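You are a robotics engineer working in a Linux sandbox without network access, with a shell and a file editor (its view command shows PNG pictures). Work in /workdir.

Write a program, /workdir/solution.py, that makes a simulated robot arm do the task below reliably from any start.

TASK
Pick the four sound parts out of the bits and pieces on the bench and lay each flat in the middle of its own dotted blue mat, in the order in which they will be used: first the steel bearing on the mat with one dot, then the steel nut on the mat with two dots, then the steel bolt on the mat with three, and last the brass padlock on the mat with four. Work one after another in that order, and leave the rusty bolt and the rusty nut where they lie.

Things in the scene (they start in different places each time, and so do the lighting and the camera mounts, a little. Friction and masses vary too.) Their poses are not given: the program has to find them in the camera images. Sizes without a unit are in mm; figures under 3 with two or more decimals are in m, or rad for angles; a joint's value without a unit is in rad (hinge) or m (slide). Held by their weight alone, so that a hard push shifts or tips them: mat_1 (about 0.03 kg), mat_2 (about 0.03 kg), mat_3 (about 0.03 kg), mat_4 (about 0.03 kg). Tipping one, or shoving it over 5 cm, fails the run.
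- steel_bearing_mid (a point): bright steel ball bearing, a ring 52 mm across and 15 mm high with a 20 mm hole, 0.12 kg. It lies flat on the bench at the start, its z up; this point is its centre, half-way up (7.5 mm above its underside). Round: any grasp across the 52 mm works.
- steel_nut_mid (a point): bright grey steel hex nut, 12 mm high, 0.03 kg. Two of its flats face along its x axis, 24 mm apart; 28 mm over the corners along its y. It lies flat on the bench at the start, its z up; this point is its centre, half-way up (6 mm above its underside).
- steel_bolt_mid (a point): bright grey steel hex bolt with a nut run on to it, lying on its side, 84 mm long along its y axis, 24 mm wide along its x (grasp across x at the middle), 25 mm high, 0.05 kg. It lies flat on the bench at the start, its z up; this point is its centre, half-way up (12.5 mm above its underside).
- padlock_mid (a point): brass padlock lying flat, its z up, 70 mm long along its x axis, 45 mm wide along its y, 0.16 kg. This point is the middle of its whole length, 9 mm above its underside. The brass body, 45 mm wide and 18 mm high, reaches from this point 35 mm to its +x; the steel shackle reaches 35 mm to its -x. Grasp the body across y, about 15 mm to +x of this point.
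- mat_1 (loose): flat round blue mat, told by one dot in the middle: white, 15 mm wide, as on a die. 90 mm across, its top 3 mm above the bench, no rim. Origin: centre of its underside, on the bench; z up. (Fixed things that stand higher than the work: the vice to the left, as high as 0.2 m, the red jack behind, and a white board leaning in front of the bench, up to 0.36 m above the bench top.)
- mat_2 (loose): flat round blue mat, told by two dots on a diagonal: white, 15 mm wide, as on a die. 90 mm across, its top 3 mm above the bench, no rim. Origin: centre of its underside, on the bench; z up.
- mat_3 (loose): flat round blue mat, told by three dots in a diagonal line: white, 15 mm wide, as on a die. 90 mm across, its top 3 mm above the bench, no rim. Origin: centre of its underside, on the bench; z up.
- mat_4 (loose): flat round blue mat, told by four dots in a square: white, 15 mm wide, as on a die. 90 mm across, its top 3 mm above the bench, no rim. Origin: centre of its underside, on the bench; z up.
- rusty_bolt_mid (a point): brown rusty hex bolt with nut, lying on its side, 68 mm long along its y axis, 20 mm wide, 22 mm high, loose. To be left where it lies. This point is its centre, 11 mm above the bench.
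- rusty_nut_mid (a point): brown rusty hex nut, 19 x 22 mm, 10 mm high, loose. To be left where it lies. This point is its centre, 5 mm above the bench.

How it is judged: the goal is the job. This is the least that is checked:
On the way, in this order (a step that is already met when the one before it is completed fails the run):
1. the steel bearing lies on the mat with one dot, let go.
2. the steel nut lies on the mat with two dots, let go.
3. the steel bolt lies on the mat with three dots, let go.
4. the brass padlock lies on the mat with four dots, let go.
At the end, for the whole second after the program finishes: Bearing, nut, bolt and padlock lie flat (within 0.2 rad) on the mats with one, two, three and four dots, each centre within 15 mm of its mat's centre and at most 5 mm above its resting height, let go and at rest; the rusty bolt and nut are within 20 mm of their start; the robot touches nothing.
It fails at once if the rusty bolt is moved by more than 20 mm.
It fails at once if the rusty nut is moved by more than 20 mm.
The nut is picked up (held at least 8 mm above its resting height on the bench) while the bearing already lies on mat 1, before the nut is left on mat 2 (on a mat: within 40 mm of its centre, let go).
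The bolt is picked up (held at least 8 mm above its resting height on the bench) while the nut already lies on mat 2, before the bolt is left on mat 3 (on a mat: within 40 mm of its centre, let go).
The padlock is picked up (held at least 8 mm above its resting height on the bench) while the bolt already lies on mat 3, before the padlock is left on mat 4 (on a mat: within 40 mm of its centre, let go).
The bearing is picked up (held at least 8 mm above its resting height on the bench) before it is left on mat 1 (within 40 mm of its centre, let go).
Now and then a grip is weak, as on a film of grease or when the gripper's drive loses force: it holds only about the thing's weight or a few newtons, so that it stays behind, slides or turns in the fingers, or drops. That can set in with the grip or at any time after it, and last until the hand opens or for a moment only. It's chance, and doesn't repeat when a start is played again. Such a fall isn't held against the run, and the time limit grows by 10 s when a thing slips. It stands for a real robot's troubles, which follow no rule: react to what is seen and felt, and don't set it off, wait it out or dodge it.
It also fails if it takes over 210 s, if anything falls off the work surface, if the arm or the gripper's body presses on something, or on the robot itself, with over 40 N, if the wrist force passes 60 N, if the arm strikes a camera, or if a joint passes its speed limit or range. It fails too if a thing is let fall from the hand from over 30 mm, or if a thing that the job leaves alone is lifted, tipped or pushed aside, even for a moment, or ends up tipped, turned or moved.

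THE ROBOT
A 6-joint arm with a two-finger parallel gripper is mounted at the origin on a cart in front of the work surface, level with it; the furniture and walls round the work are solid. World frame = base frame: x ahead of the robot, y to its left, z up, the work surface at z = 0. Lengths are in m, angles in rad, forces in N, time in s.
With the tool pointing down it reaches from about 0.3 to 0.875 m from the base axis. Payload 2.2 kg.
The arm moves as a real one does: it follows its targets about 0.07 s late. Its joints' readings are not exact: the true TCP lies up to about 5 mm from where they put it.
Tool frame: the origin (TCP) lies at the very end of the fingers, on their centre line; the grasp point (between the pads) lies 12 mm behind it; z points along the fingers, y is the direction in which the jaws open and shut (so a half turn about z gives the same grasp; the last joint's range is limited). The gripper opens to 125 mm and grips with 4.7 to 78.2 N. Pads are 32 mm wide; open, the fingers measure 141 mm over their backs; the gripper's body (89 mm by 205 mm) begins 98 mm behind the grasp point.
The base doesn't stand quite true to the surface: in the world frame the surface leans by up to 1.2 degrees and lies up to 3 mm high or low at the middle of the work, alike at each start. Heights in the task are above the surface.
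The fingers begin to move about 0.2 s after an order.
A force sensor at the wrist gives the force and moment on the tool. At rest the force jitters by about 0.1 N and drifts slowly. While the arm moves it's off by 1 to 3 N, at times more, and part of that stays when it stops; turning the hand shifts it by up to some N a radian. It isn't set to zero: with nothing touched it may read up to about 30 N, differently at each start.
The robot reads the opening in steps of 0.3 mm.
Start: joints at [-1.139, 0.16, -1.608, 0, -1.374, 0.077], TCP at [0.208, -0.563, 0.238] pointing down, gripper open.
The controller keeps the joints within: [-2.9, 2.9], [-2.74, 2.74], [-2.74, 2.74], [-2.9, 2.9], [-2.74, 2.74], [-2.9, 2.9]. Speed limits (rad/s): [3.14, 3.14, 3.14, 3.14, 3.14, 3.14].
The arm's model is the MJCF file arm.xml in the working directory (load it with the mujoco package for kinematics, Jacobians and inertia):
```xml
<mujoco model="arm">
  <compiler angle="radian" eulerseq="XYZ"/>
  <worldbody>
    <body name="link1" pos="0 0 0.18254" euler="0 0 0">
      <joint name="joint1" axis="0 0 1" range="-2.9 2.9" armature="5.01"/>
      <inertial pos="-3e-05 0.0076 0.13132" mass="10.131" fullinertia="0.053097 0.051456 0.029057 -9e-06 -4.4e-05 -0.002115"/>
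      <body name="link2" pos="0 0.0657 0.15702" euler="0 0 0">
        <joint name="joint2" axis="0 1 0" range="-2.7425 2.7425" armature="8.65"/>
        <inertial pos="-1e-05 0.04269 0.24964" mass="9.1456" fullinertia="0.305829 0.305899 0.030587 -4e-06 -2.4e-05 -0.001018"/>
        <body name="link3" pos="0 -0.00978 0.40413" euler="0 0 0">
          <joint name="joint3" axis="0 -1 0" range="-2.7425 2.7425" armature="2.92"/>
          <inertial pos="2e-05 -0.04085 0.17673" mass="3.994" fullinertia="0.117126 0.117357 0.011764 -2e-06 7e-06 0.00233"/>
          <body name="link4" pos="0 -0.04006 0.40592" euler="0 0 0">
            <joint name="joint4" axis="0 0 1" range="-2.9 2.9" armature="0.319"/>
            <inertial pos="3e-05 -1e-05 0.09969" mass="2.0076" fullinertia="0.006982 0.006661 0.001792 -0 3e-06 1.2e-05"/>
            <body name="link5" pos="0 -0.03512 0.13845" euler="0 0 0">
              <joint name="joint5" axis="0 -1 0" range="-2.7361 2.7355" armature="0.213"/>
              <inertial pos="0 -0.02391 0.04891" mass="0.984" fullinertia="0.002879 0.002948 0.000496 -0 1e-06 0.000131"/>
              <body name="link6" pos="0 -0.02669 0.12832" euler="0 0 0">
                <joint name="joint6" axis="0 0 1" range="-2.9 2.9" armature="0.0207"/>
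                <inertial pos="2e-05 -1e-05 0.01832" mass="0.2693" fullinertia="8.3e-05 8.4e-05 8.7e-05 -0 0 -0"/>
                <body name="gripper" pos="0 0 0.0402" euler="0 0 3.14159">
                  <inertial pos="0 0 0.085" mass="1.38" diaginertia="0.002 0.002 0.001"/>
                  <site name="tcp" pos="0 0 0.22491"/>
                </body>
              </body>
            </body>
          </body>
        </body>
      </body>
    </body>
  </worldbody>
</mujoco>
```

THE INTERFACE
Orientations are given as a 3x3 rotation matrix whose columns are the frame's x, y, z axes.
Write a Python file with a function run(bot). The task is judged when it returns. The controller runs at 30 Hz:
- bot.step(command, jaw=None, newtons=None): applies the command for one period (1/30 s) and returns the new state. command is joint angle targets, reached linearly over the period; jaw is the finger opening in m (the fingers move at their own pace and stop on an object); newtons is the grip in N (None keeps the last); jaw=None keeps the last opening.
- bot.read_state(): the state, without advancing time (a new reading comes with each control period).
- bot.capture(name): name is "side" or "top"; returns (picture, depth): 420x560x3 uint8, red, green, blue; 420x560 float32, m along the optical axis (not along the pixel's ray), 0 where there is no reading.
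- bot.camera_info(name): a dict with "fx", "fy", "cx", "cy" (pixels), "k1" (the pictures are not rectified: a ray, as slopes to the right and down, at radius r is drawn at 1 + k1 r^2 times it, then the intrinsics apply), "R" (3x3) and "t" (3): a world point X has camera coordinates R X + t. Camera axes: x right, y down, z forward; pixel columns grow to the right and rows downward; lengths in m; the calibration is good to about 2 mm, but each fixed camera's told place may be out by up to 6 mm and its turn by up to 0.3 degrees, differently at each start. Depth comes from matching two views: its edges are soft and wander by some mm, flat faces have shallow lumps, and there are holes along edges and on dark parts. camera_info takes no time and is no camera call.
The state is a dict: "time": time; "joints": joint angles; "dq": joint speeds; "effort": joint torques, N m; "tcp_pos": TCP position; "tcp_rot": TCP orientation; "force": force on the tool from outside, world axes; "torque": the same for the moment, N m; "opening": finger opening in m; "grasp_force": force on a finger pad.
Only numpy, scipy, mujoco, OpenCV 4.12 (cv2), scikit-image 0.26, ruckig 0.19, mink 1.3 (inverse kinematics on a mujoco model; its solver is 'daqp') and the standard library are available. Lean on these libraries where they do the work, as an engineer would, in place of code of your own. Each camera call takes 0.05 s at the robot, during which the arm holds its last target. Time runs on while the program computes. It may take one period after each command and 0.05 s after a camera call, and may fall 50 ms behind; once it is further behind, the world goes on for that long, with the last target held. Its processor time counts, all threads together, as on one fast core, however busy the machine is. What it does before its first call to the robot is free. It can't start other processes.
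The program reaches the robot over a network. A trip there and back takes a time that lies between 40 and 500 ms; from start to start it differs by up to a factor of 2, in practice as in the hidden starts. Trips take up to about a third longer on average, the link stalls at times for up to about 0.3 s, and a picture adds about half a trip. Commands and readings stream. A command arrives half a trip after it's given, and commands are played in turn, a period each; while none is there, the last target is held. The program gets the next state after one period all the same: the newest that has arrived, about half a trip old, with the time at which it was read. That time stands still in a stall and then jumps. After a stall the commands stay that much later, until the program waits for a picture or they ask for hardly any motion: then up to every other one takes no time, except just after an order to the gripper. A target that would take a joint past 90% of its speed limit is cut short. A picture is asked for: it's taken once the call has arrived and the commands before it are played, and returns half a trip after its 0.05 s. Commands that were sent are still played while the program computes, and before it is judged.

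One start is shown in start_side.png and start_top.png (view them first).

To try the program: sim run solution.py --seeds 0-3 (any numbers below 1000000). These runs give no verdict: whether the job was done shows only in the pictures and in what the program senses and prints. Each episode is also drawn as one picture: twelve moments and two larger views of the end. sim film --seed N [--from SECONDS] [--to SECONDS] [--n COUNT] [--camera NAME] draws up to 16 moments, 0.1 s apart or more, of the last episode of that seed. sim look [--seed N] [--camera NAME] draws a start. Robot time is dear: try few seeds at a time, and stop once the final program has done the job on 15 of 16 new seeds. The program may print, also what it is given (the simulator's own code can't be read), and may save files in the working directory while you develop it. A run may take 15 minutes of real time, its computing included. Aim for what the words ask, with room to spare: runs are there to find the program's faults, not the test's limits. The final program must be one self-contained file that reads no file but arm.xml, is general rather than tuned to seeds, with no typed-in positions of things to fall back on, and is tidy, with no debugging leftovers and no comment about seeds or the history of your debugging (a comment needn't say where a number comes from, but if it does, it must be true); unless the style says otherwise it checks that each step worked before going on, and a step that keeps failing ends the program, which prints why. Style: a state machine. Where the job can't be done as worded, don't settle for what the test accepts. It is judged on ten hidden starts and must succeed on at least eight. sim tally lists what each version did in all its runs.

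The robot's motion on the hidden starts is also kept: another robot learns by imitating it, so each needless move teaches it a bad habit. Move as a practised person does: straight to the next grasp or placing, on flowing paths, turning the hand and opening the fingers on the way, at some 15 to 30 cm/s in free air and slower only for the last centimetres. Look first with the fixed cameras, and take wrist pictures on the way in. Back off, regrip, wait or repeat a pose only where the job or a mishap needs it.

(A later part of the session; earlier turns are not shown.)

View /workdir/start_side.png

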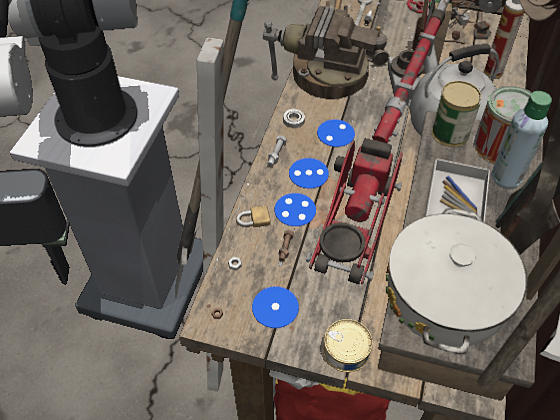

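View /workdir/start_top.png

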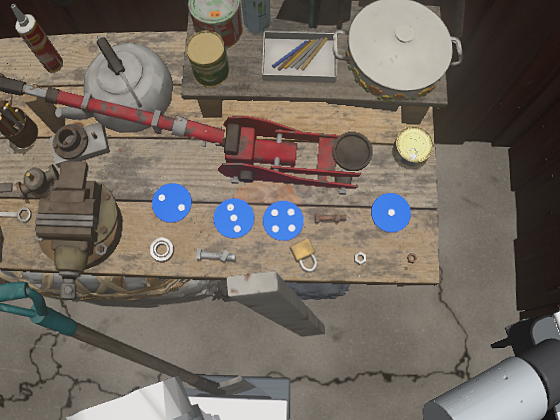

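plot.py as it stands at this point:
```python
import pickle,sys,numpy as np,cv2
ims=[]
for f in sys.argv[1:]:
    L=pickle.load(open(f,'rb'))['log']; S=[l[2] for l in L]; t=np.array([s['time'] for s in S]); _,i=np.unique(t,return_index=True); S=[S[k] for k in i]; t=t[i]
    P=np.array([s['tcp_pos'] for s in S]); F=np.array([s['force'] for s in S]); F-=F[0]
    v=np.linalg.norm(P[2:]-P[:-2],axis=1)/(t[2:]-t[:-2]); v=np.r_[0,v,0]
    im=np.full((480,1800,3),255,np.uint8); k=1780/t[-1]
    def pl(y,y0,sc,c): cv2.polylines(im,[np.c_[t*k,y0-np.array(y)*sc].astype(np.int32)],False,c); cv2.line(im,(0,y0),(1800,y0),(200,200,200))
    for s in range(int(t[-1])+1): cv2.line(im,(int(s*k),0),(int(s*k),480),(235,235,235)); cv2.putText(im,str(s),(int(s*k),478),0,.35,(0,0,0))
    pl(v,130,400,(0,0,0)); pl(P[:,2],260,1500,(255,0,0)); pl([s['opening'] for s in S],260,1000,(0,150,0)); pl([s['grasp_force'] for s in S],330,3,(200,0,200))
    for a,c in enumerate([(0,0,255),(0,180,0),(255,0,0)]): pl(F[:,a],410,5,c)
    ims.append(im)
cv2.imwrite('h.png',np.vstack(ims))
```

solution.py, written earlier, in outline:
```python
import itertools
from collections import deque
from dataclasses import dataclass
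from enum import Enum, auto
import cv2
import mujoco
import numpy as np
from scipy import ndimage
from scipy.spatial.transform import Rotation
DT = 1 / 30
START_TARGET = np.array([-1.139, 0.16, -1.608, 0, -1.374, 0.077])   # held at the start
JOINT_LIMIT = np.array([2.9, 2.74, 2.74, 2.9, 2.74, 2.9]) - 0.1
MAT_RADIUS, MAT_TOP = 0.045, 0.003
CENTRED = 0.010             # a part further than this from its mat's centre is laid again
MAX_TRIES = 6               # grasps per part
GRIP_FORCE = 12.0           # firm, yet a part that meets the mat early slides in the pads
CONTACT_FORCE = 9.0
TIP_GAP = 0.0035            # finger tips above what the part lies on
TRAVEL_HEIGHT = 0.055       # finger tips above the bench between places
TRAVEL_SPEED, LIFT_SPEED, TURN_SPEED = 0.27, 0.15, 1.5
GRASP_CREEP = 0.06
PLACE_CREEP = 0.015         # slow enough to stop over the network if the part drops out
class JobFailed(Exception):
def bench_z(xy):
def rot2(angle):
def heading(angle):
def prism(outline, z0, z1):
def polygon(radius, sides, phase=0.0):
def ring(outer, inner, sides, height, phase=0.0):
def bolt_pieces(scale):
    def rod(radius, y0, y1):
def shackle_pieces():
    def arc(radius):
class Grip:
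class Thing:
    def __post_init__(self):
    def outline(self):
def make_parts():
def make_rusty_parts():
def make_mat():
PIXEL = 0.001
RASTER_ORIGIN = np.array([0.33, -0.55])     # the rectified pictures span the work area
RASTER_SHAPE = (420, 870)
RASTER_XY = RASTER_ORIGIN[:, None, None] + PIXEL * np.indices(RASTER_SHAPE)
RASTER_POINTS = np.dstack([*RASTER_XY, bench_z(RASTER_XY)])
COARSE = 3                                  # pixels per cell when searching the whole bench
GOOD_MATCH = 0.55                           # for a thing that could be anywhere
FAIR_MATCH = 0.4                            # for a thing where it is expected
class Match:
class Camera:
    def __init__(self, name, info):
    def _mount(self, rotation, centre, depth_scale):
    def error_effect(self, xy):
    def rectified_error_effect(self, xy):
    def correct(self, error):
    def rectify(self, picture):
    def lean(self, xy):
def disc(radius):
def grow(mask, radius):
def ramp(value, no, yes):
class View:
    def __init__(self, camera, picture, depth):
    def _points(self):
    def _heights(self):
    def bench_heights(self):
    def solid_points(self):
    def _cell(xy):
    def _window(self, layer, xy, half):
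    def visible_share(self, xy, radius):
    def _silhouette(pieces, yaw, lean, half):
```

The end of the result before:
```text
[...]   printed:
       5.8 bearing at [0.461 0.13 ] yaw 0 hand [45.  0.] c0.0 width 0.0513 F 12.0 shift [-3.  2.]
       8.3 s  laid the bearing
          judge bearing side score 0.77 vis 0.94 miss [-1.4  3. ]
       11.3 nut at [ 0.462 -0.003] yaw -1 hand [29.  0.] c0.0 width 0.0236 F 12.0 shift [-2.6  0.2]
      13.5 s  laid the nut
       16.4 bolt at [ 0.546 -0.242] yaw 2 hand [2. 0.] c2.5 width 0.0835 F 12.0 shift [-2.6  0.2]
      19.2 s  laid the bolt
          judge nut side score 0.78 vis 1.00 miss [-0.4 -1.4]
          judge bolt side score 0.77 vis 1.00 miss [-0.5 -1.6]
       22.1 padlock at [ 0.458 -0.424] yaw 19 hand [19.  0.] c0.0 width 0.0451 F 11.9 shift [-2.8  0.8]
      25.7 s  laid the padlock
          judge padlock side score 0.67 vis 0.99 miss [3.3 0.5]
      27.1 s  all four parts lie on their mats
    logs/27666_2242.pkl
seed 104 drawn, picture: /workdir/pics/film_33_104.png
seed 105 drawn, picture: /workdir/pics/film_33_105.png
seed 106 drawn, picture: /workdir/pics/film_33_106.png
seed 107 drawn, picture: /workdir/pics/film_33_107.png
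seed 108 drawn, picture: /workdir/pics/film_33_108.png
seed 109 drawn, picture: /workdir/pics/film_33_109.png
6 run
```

```bash
cd /workdir; cat > pk.py <<'E'
import pickle,sys,numpy as np
from solution import bench_z
for f in sys.argv[1:]:
    L=pickle.load(open(f,'rb'))['log']; S=[l[2] for l in L]; _,i=np.unique([s['time'] for s in S],return_index=True); S=[S[k] for k in i]
    F=np.array([s['force'] for s in S]); d=F-np.median(F,0); n=np.linalg.norm(d,axis=1); print(f,S[-1]['time']); last=-9
    for k in np.argsort(-n)[:40]:
        if n[k]>7 and n[k]==n[max(k-15,0):k+15].max():
            s=S[k]; print('  t',round(s['time'],2),d[k].round(1),s['tcp_pos'].round(3),'h',round((s['tcp_pos'][2]-bench_z(s['tcp_pos']))*1e3,1),round(s['opening'],4),round(s['grasp_force'],1))
    g=np.array([s['grasp_force'] for s in S]); w=[round(S[k]['time'],1) for k in range(1,len(S)-1) if .3<g[k]<8 and .3<g[k+1]<8]; print('  weak',w[:1],w[-1:])
E
python pk.py logs/*
```

View /workdir/h.png

```text
logs/27584_2197.pkl 27.55
  t 21.49 [-4.8  9.1 -1.5] [ 0.507 -0.257  0.058] h 61.1 0.081 0.0
  weak [] []
logs/27587_2201.pkl 29.5667
  t 28.17 [-4.1 -0.9 16.7] [0.588 0.109 0.013] h 12.9 0.0448 12.0
  weak [] []
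logs/27602_2196.pkl 30.4583
  t 27.89 [ 3.4 -7.7 -1.5] [ 0.562 -0.4    0.049] h 52.3 0.0448 12.0
  t 29.18 [-0.2 -0.2  8.4] [ 0.566 -0.4    0.008] h 11.5 0.0448 12.0
  t 19.5 [-0.3 -8.2 -1.3] [0.571 0.045 0.056] h 56.2 0.0233 12.0
  weak [16.8] [17.2]
logs/27607_2200.pkl 33.3833
  t 18.02 [-4.6  1.7 20.7] [ 0.551 -0.025  0.009] h 10.0 0.0236 12.0
  weak [16.4] [16.5]
logs/27666_2237.pkl 29.3667
  t 22.2 [-2.4  3.4 21. ] [ 0.567 -0.389  0.008] h 11.6 0.0835 12.0
  t 9.96 [3.8 6.5 0.1] [ 0.475 -0.279  0.055] h 58.2 0.0629 0.0
  weak [21.1] [21.1]
logs/27666_2242.pkl 27.15
  t 8.59 [-3.  -0.3 13. ] [0.582 0.113 0.009] h 9.1 0.0513 12.0
  weak [] []
```

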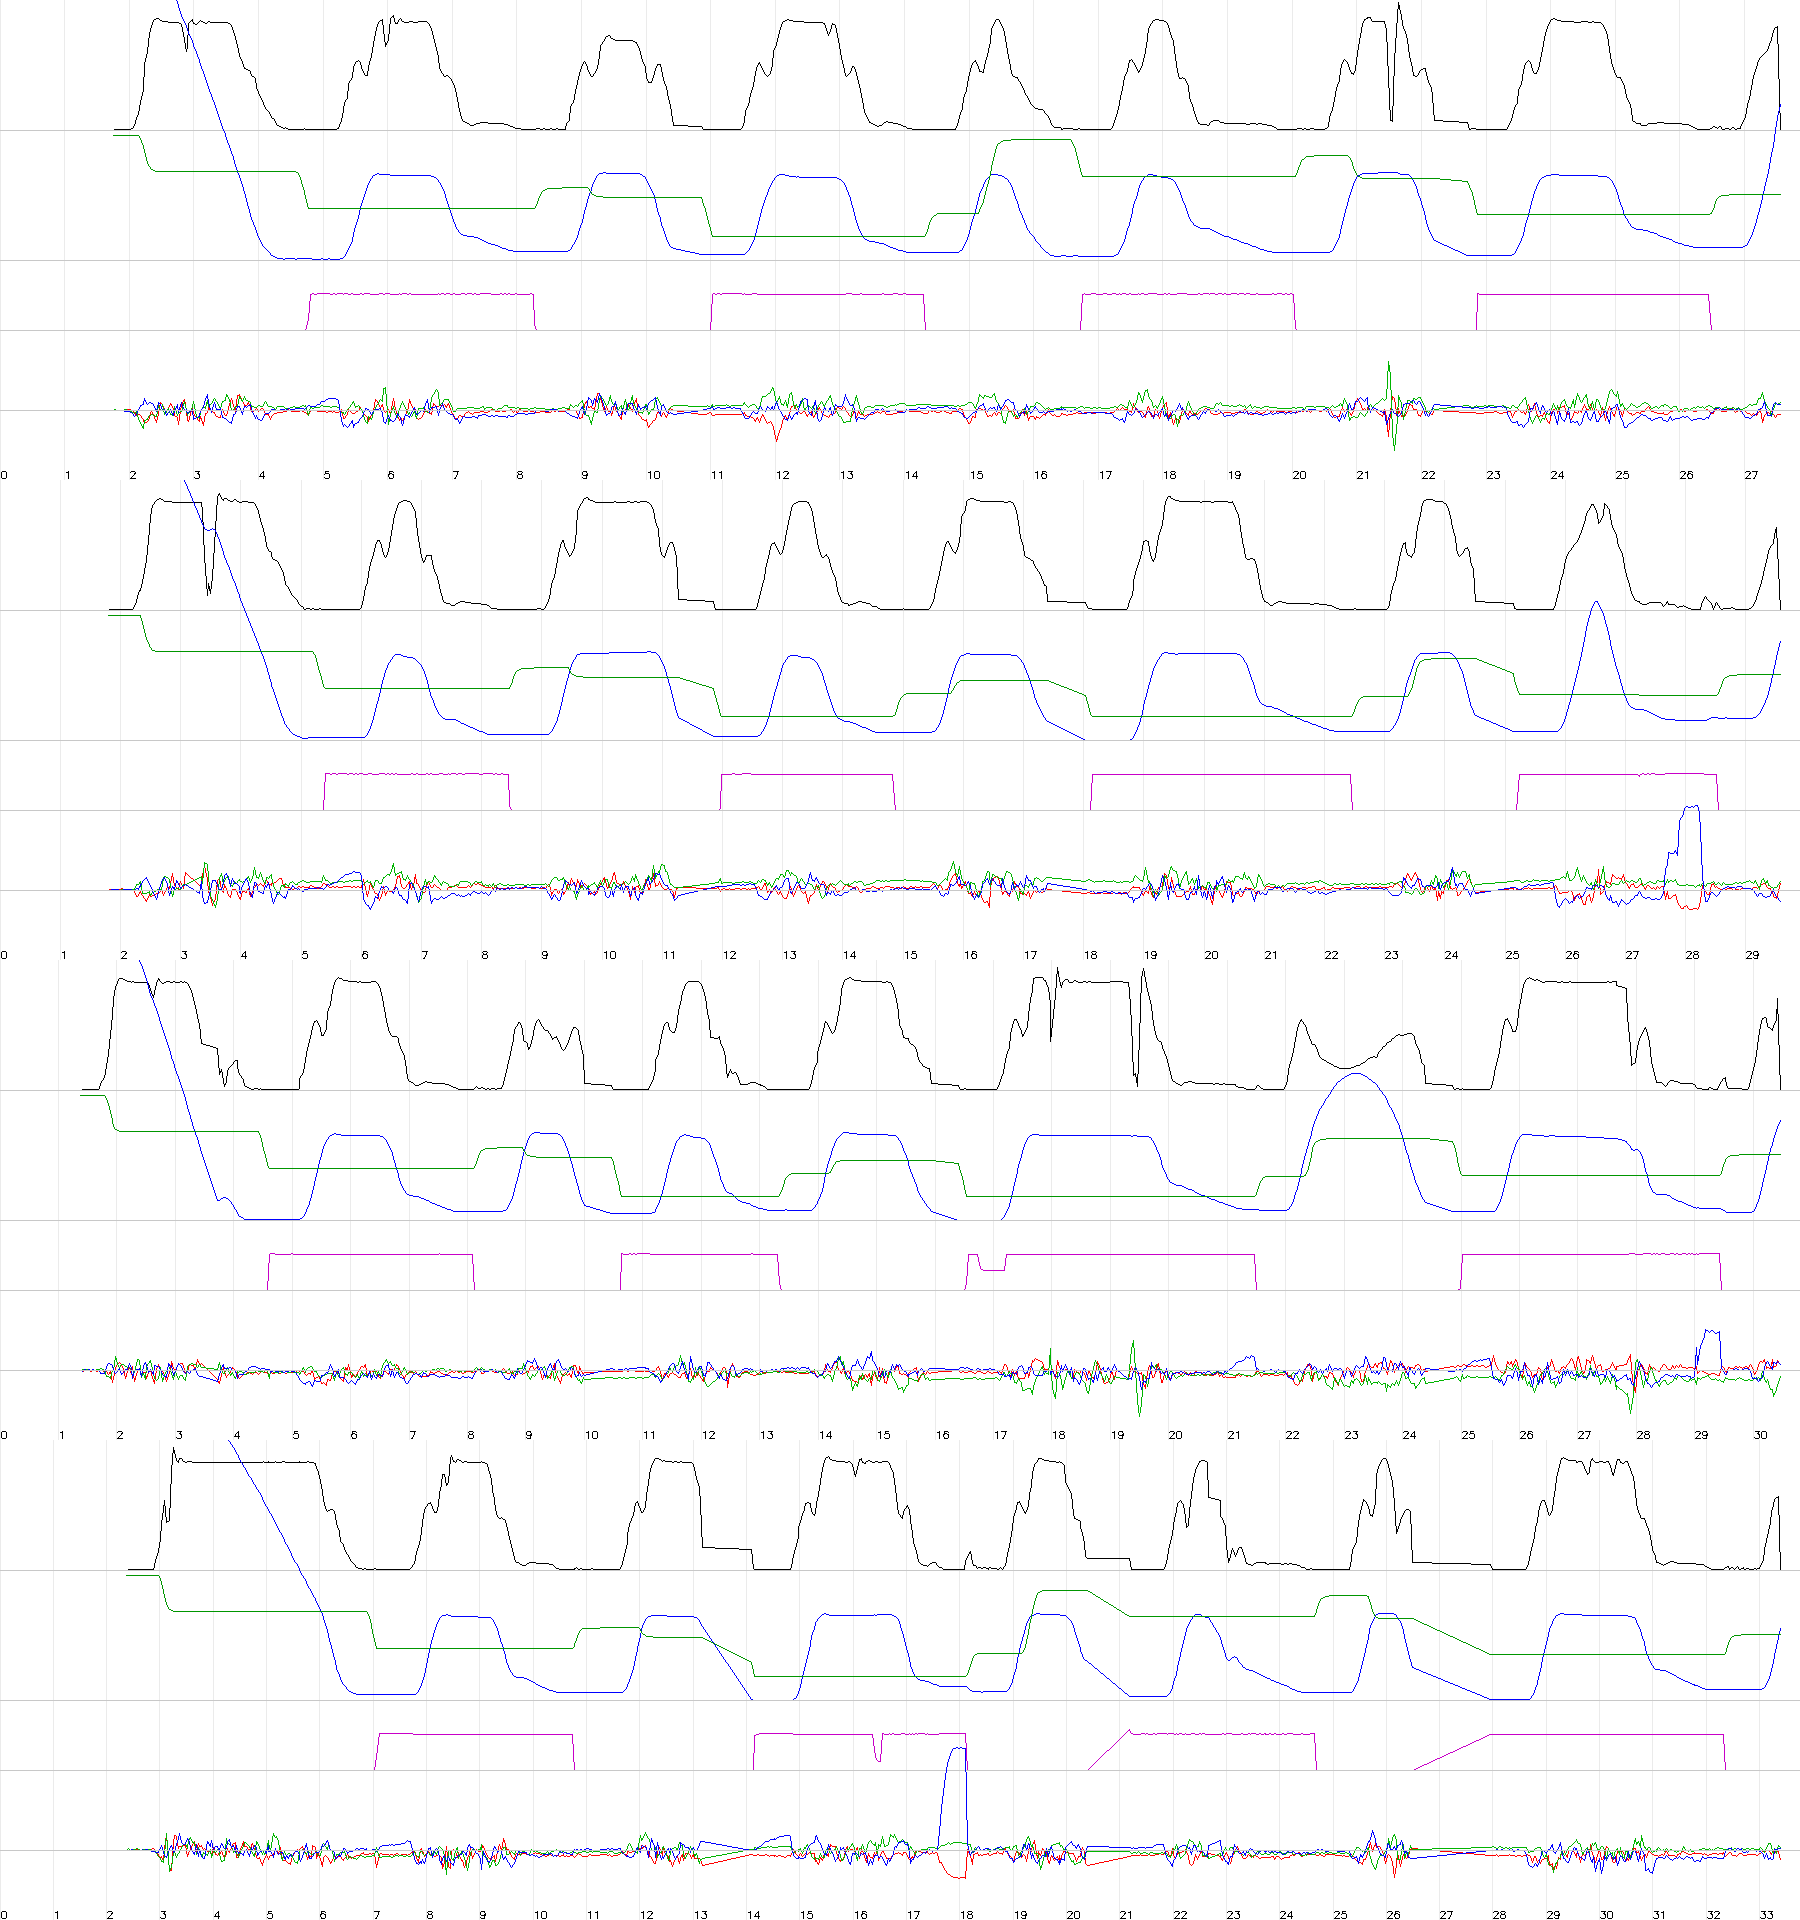

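```bash
cd /workdir; cat > inj.py <<'E'
MODE='%s'
_f=Arm.follow; _st=Arm.step; _n={'c':0,'k':None,'i':0}
def follow(self,path,jaw_orders=None,held_width=None):
    _n['k']=None
    if held_width is not None and held_width not in _n:
        _n[held_width]=1; _n['i']=0; _n['w']=self.state['opening']
        if MODE=='mid': _n['k']=int(np.argmax(path[:,2]>.052))+3
        else:
            top={0.048:.015,0.021:.012}.get(held_width,.019)
            _n['k']=int(np.where(path[:,2]>path[-1,2]+top+.003)[0][-1])-7
    r=_f(self,path,jaw_orders,held_width); _n['k']=None; return r
def step(self,pose=None,opening=None):
    if _n['k'] is not None:
        if _n['i']==_n['k']: opening=_n['w']+.003
        if _n['i']==_n['k']+3: opening=0.0
        _n['i']+=1
    _st(self,pose,opening)
Arm.follow=follow; Arm.step=step
E
mv logs/* old/; sed 's/%s/mid/' inj.py > i1.py; python mkdev.py i1.py; sim run dev.py --seeds 110-111 | cut -c1-150;  sed 's/%s/low/' inj.py > i1.py; python mkdev.py i1.py; sim run dev.py --seeds 112 | cut -c1-150; python pk.py logs/*; python plot.py logs/*
```

View /workdir/h.png

```text
seed 110: ran (22.17 s, 1.05 s of it while the program computed)
  peaks (forces smoothed over 0.04 s; joint_speed as a share of its limit): {'wrist_N': 14.62, 'joint_speed': 0.45}
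  printed:
       4.7 bearing at [ 0.462 -0.416] yaw 0 hand [-15.   0.] c0.0 width 0.0510 F 12.0 shift [-3.  2.]
       6.5 s  the bearing slipped out
       10.6 bearing at [ 0.488 -0.312] yaw 0 hand [15.  0.] c0.0 width 0.0519 F 12.0 shift [-3.  2.]
      13.5 s  laid the bearing
          judge bearing top score 0.80 vis 1.00 miss [1.4 3.7]
      16.4 s  the bearing is 4.0 mm off centre
       17.2 nut at [ 0.459 -0.303] yaw 11 hand [-19.   0.] c0.0 width 0.0255 F 12.0 shift [-2.5  0.1]
      19.0 s  the nut slipped out
      19.3 s  touched something while moving out of view
          judge bearing side score 0.80 vis 1.00 miss [-0.4  5.3]
      19.3 s  the bearing is 5.3 mm off centre
    Stopped: there is no room to grasp the nut.
    logs/27823_2360.pkl
seed 111: ran (52.38 s, 1.68 s of it while the program computed)
  peaks (forces smoothed over 0.04 s; joint_speed as a share of its limit): {'wrist_N': 6.91, 'joint_speed': 0.49}
  printed:
       5.3 bearing at [ 0.462 -0.194] yaw 0 hand [-30.   0.] c0.0 width 0.0513 F 12.0 shift [-3.  2.]
       7.0 s  the bearing slipped out
       10.8 bearing at [ 0.496 -0.088] yaw 0 hand [0. 0.] c0.0 width 0.0513 F 12.0 shift [-3.  2.]
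      13.3 s  laid the bearing
          judge bearing side score 0.89 vis 0.99 miss [ 0.5 -1.4]
      15.6 s  the bearing is 1.5 mm off centre
       16.3 nut at [ 0.47  -0.008] yaw 45 hand [15.  0.] c0.0 width 0.0236 F 12.0 shift [-3.   2.8]
      17.3 s  the nut slipped out
          judge bearing side score 0.89 vis 0.99 miss [ 0.5 -1.4]
      17.9 s  the bearing is 1.5 mm off centre
       20.8 nut at [ 0.468 -0.011] yaw 45 hand [15.  0.] c0.0 width 0.0236 F 12.0 shift [-3.   2.8]
      23.9 s  laid the nut
          judge nut side score 0.78 vis 1.00 miss [-2.6 -4.6]
      26.9 s  the nut is 5.3 mm off centre
       27.7 bolt at [ 0.462 -0.307] yaw 15 hand [-75.   0.] c0.0 width 0.0236 F 11.8 shift [-3.9  4.2]
      29.4 s  the bolt slipped out
       33.4 bolt at [ 0.486 -0.236] yaw 45 hand [-45.   0.] c0.0 width 0.0255 F 12.0 shift [-3.9  4.2]
      36.2 s  laid the bolt
          judge bolt side score 0.72 vis 1.00 miss [-0.4 -1.3]
      39.1 s  the bolt is 1.4 mm off centre
       39.8 padlock at [ 0.467 -0.423] yaw 30 hand [30.  0.] c0.0 width 0.0448 F 12.0 shift [-3.7  4.6]
      41.5 s  the padlock slipped out
          judge nut top score 0.73 vis 1.00 miss [-0.7 -5.5]
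      42.0 s  the nut is 5.5 mm off centre
          judge bolt side score 0.52 vis 0.86 miss [-0.4 -1.3]
      42.0 s  the bolt is 1.4 mm off centre
       45.4 padlock at [ 0.49  -0.316] yaw 19 hand [19.  0.] c0.0 width 0.0451 F 12.0 shift [-3.7  4.6]
      48.6 s  laid the padlock
          judge padlock side score 0.70 vis 1.00 miss [3.5 0.3]
      50.2 s  the padlock is 3.5 mm off centre
      50.2 s  all four parts lie on their mats
    logs/27901_2362.pkl
seed 110 drawn, picture: /workdir/pics/film_35_110.png
seed 111 drawn, picture: /workdir/pics/film_35_111.png
2 run
seed 112: stopped at 17.66 s: the program stopped with an error, or used up its computing time (17.66 s, 1.37 s of it while the program computed)
  peaks (forces smoothed over 0.04 s; joint_speed as a share of its limit): {'wrist_N': 18.73, 'joint_speed': 0.17}
  printed:
    Traceback (most recent call last):
      File "/workdir/dev.py", line 1231, in run
        try: _run(s)
             ~~~~^^^
      File "/workdir/dev.py", line 1184, in run
        Job(bot).run()
        ~~~~~~~~~~~~^^
      File "/workdir/dev.py", line 950, in run
        state = handlers[state]()
      File "/workdir/dev.py", line 1202, in carry
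        return _g(self)
      File "/workdir/dev.py", line 1037, in carry
        stop = self.arm.follow(self.plan(goal, low_points, creep, True), held_width=held_width)
      File "/workdir/dev.py", line 1219, in follow
        _n['k']=int(np.where(path[:,2]>path[-1,2]+top+.003)[0][-1])-7
                    ~~~~~~~~~~~~~~~~~~~~~~~~~~~~~~~~~~~~~~~~~~^^^^
    IndexError: index -1 is out of bounds for axis 0 with size 0
       5.3 bearing at [ 0.476 -0.185] yaw 0 hand [0. 0.] c0.0 width 0.0513 F 12.0 shift [-3.  2.]
       8.0 s  the bearing slipped out
       8.3 s  touched something while moving out of view
       15.2 nut at [ 0.544 -0.244] yaw 33 hand [3. 0.] c0.0 width 0.0236 F 12.0 shift [-3.  2.]
      17.5 s  the nut has shifted in the fingers
    logs/27969_2407.pkl
seed 112 drawn, picture: /workdir/pics/film_36_112.png
1 run
logs/27823_2360.pkl 19.2667
  t 19.18 [-3.1 10.3 -6.7] [ 0.528 -0.143  0.035] h 36.9 0.0006 0.0
  weak [] []
logs/27901_2362.pkl 50.2417
  t 46.98 [-0.2  9.   0.2] [ 0.511 -0.16   0.057] h 59.4 0.0448 12.0
  t 29.35 [-4.6 -6.4  0.7] [ 0.504 -0.184  0.057] h 59.4 0.0006 0.0
  weak [16.5] [17.0]
logs/27969_2407.pkl 17.5
  t 8.02 [-4.2 -0.9 16.8] [0.58  0.108 0.018] h 17.6 0.0006 8.1
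  t 17.5 [-2.9  0.2 10.9] [ 0.546 -0.028  0.014] h 14.9 0.0074 15.5
  weak [7.8] [17.2]
```

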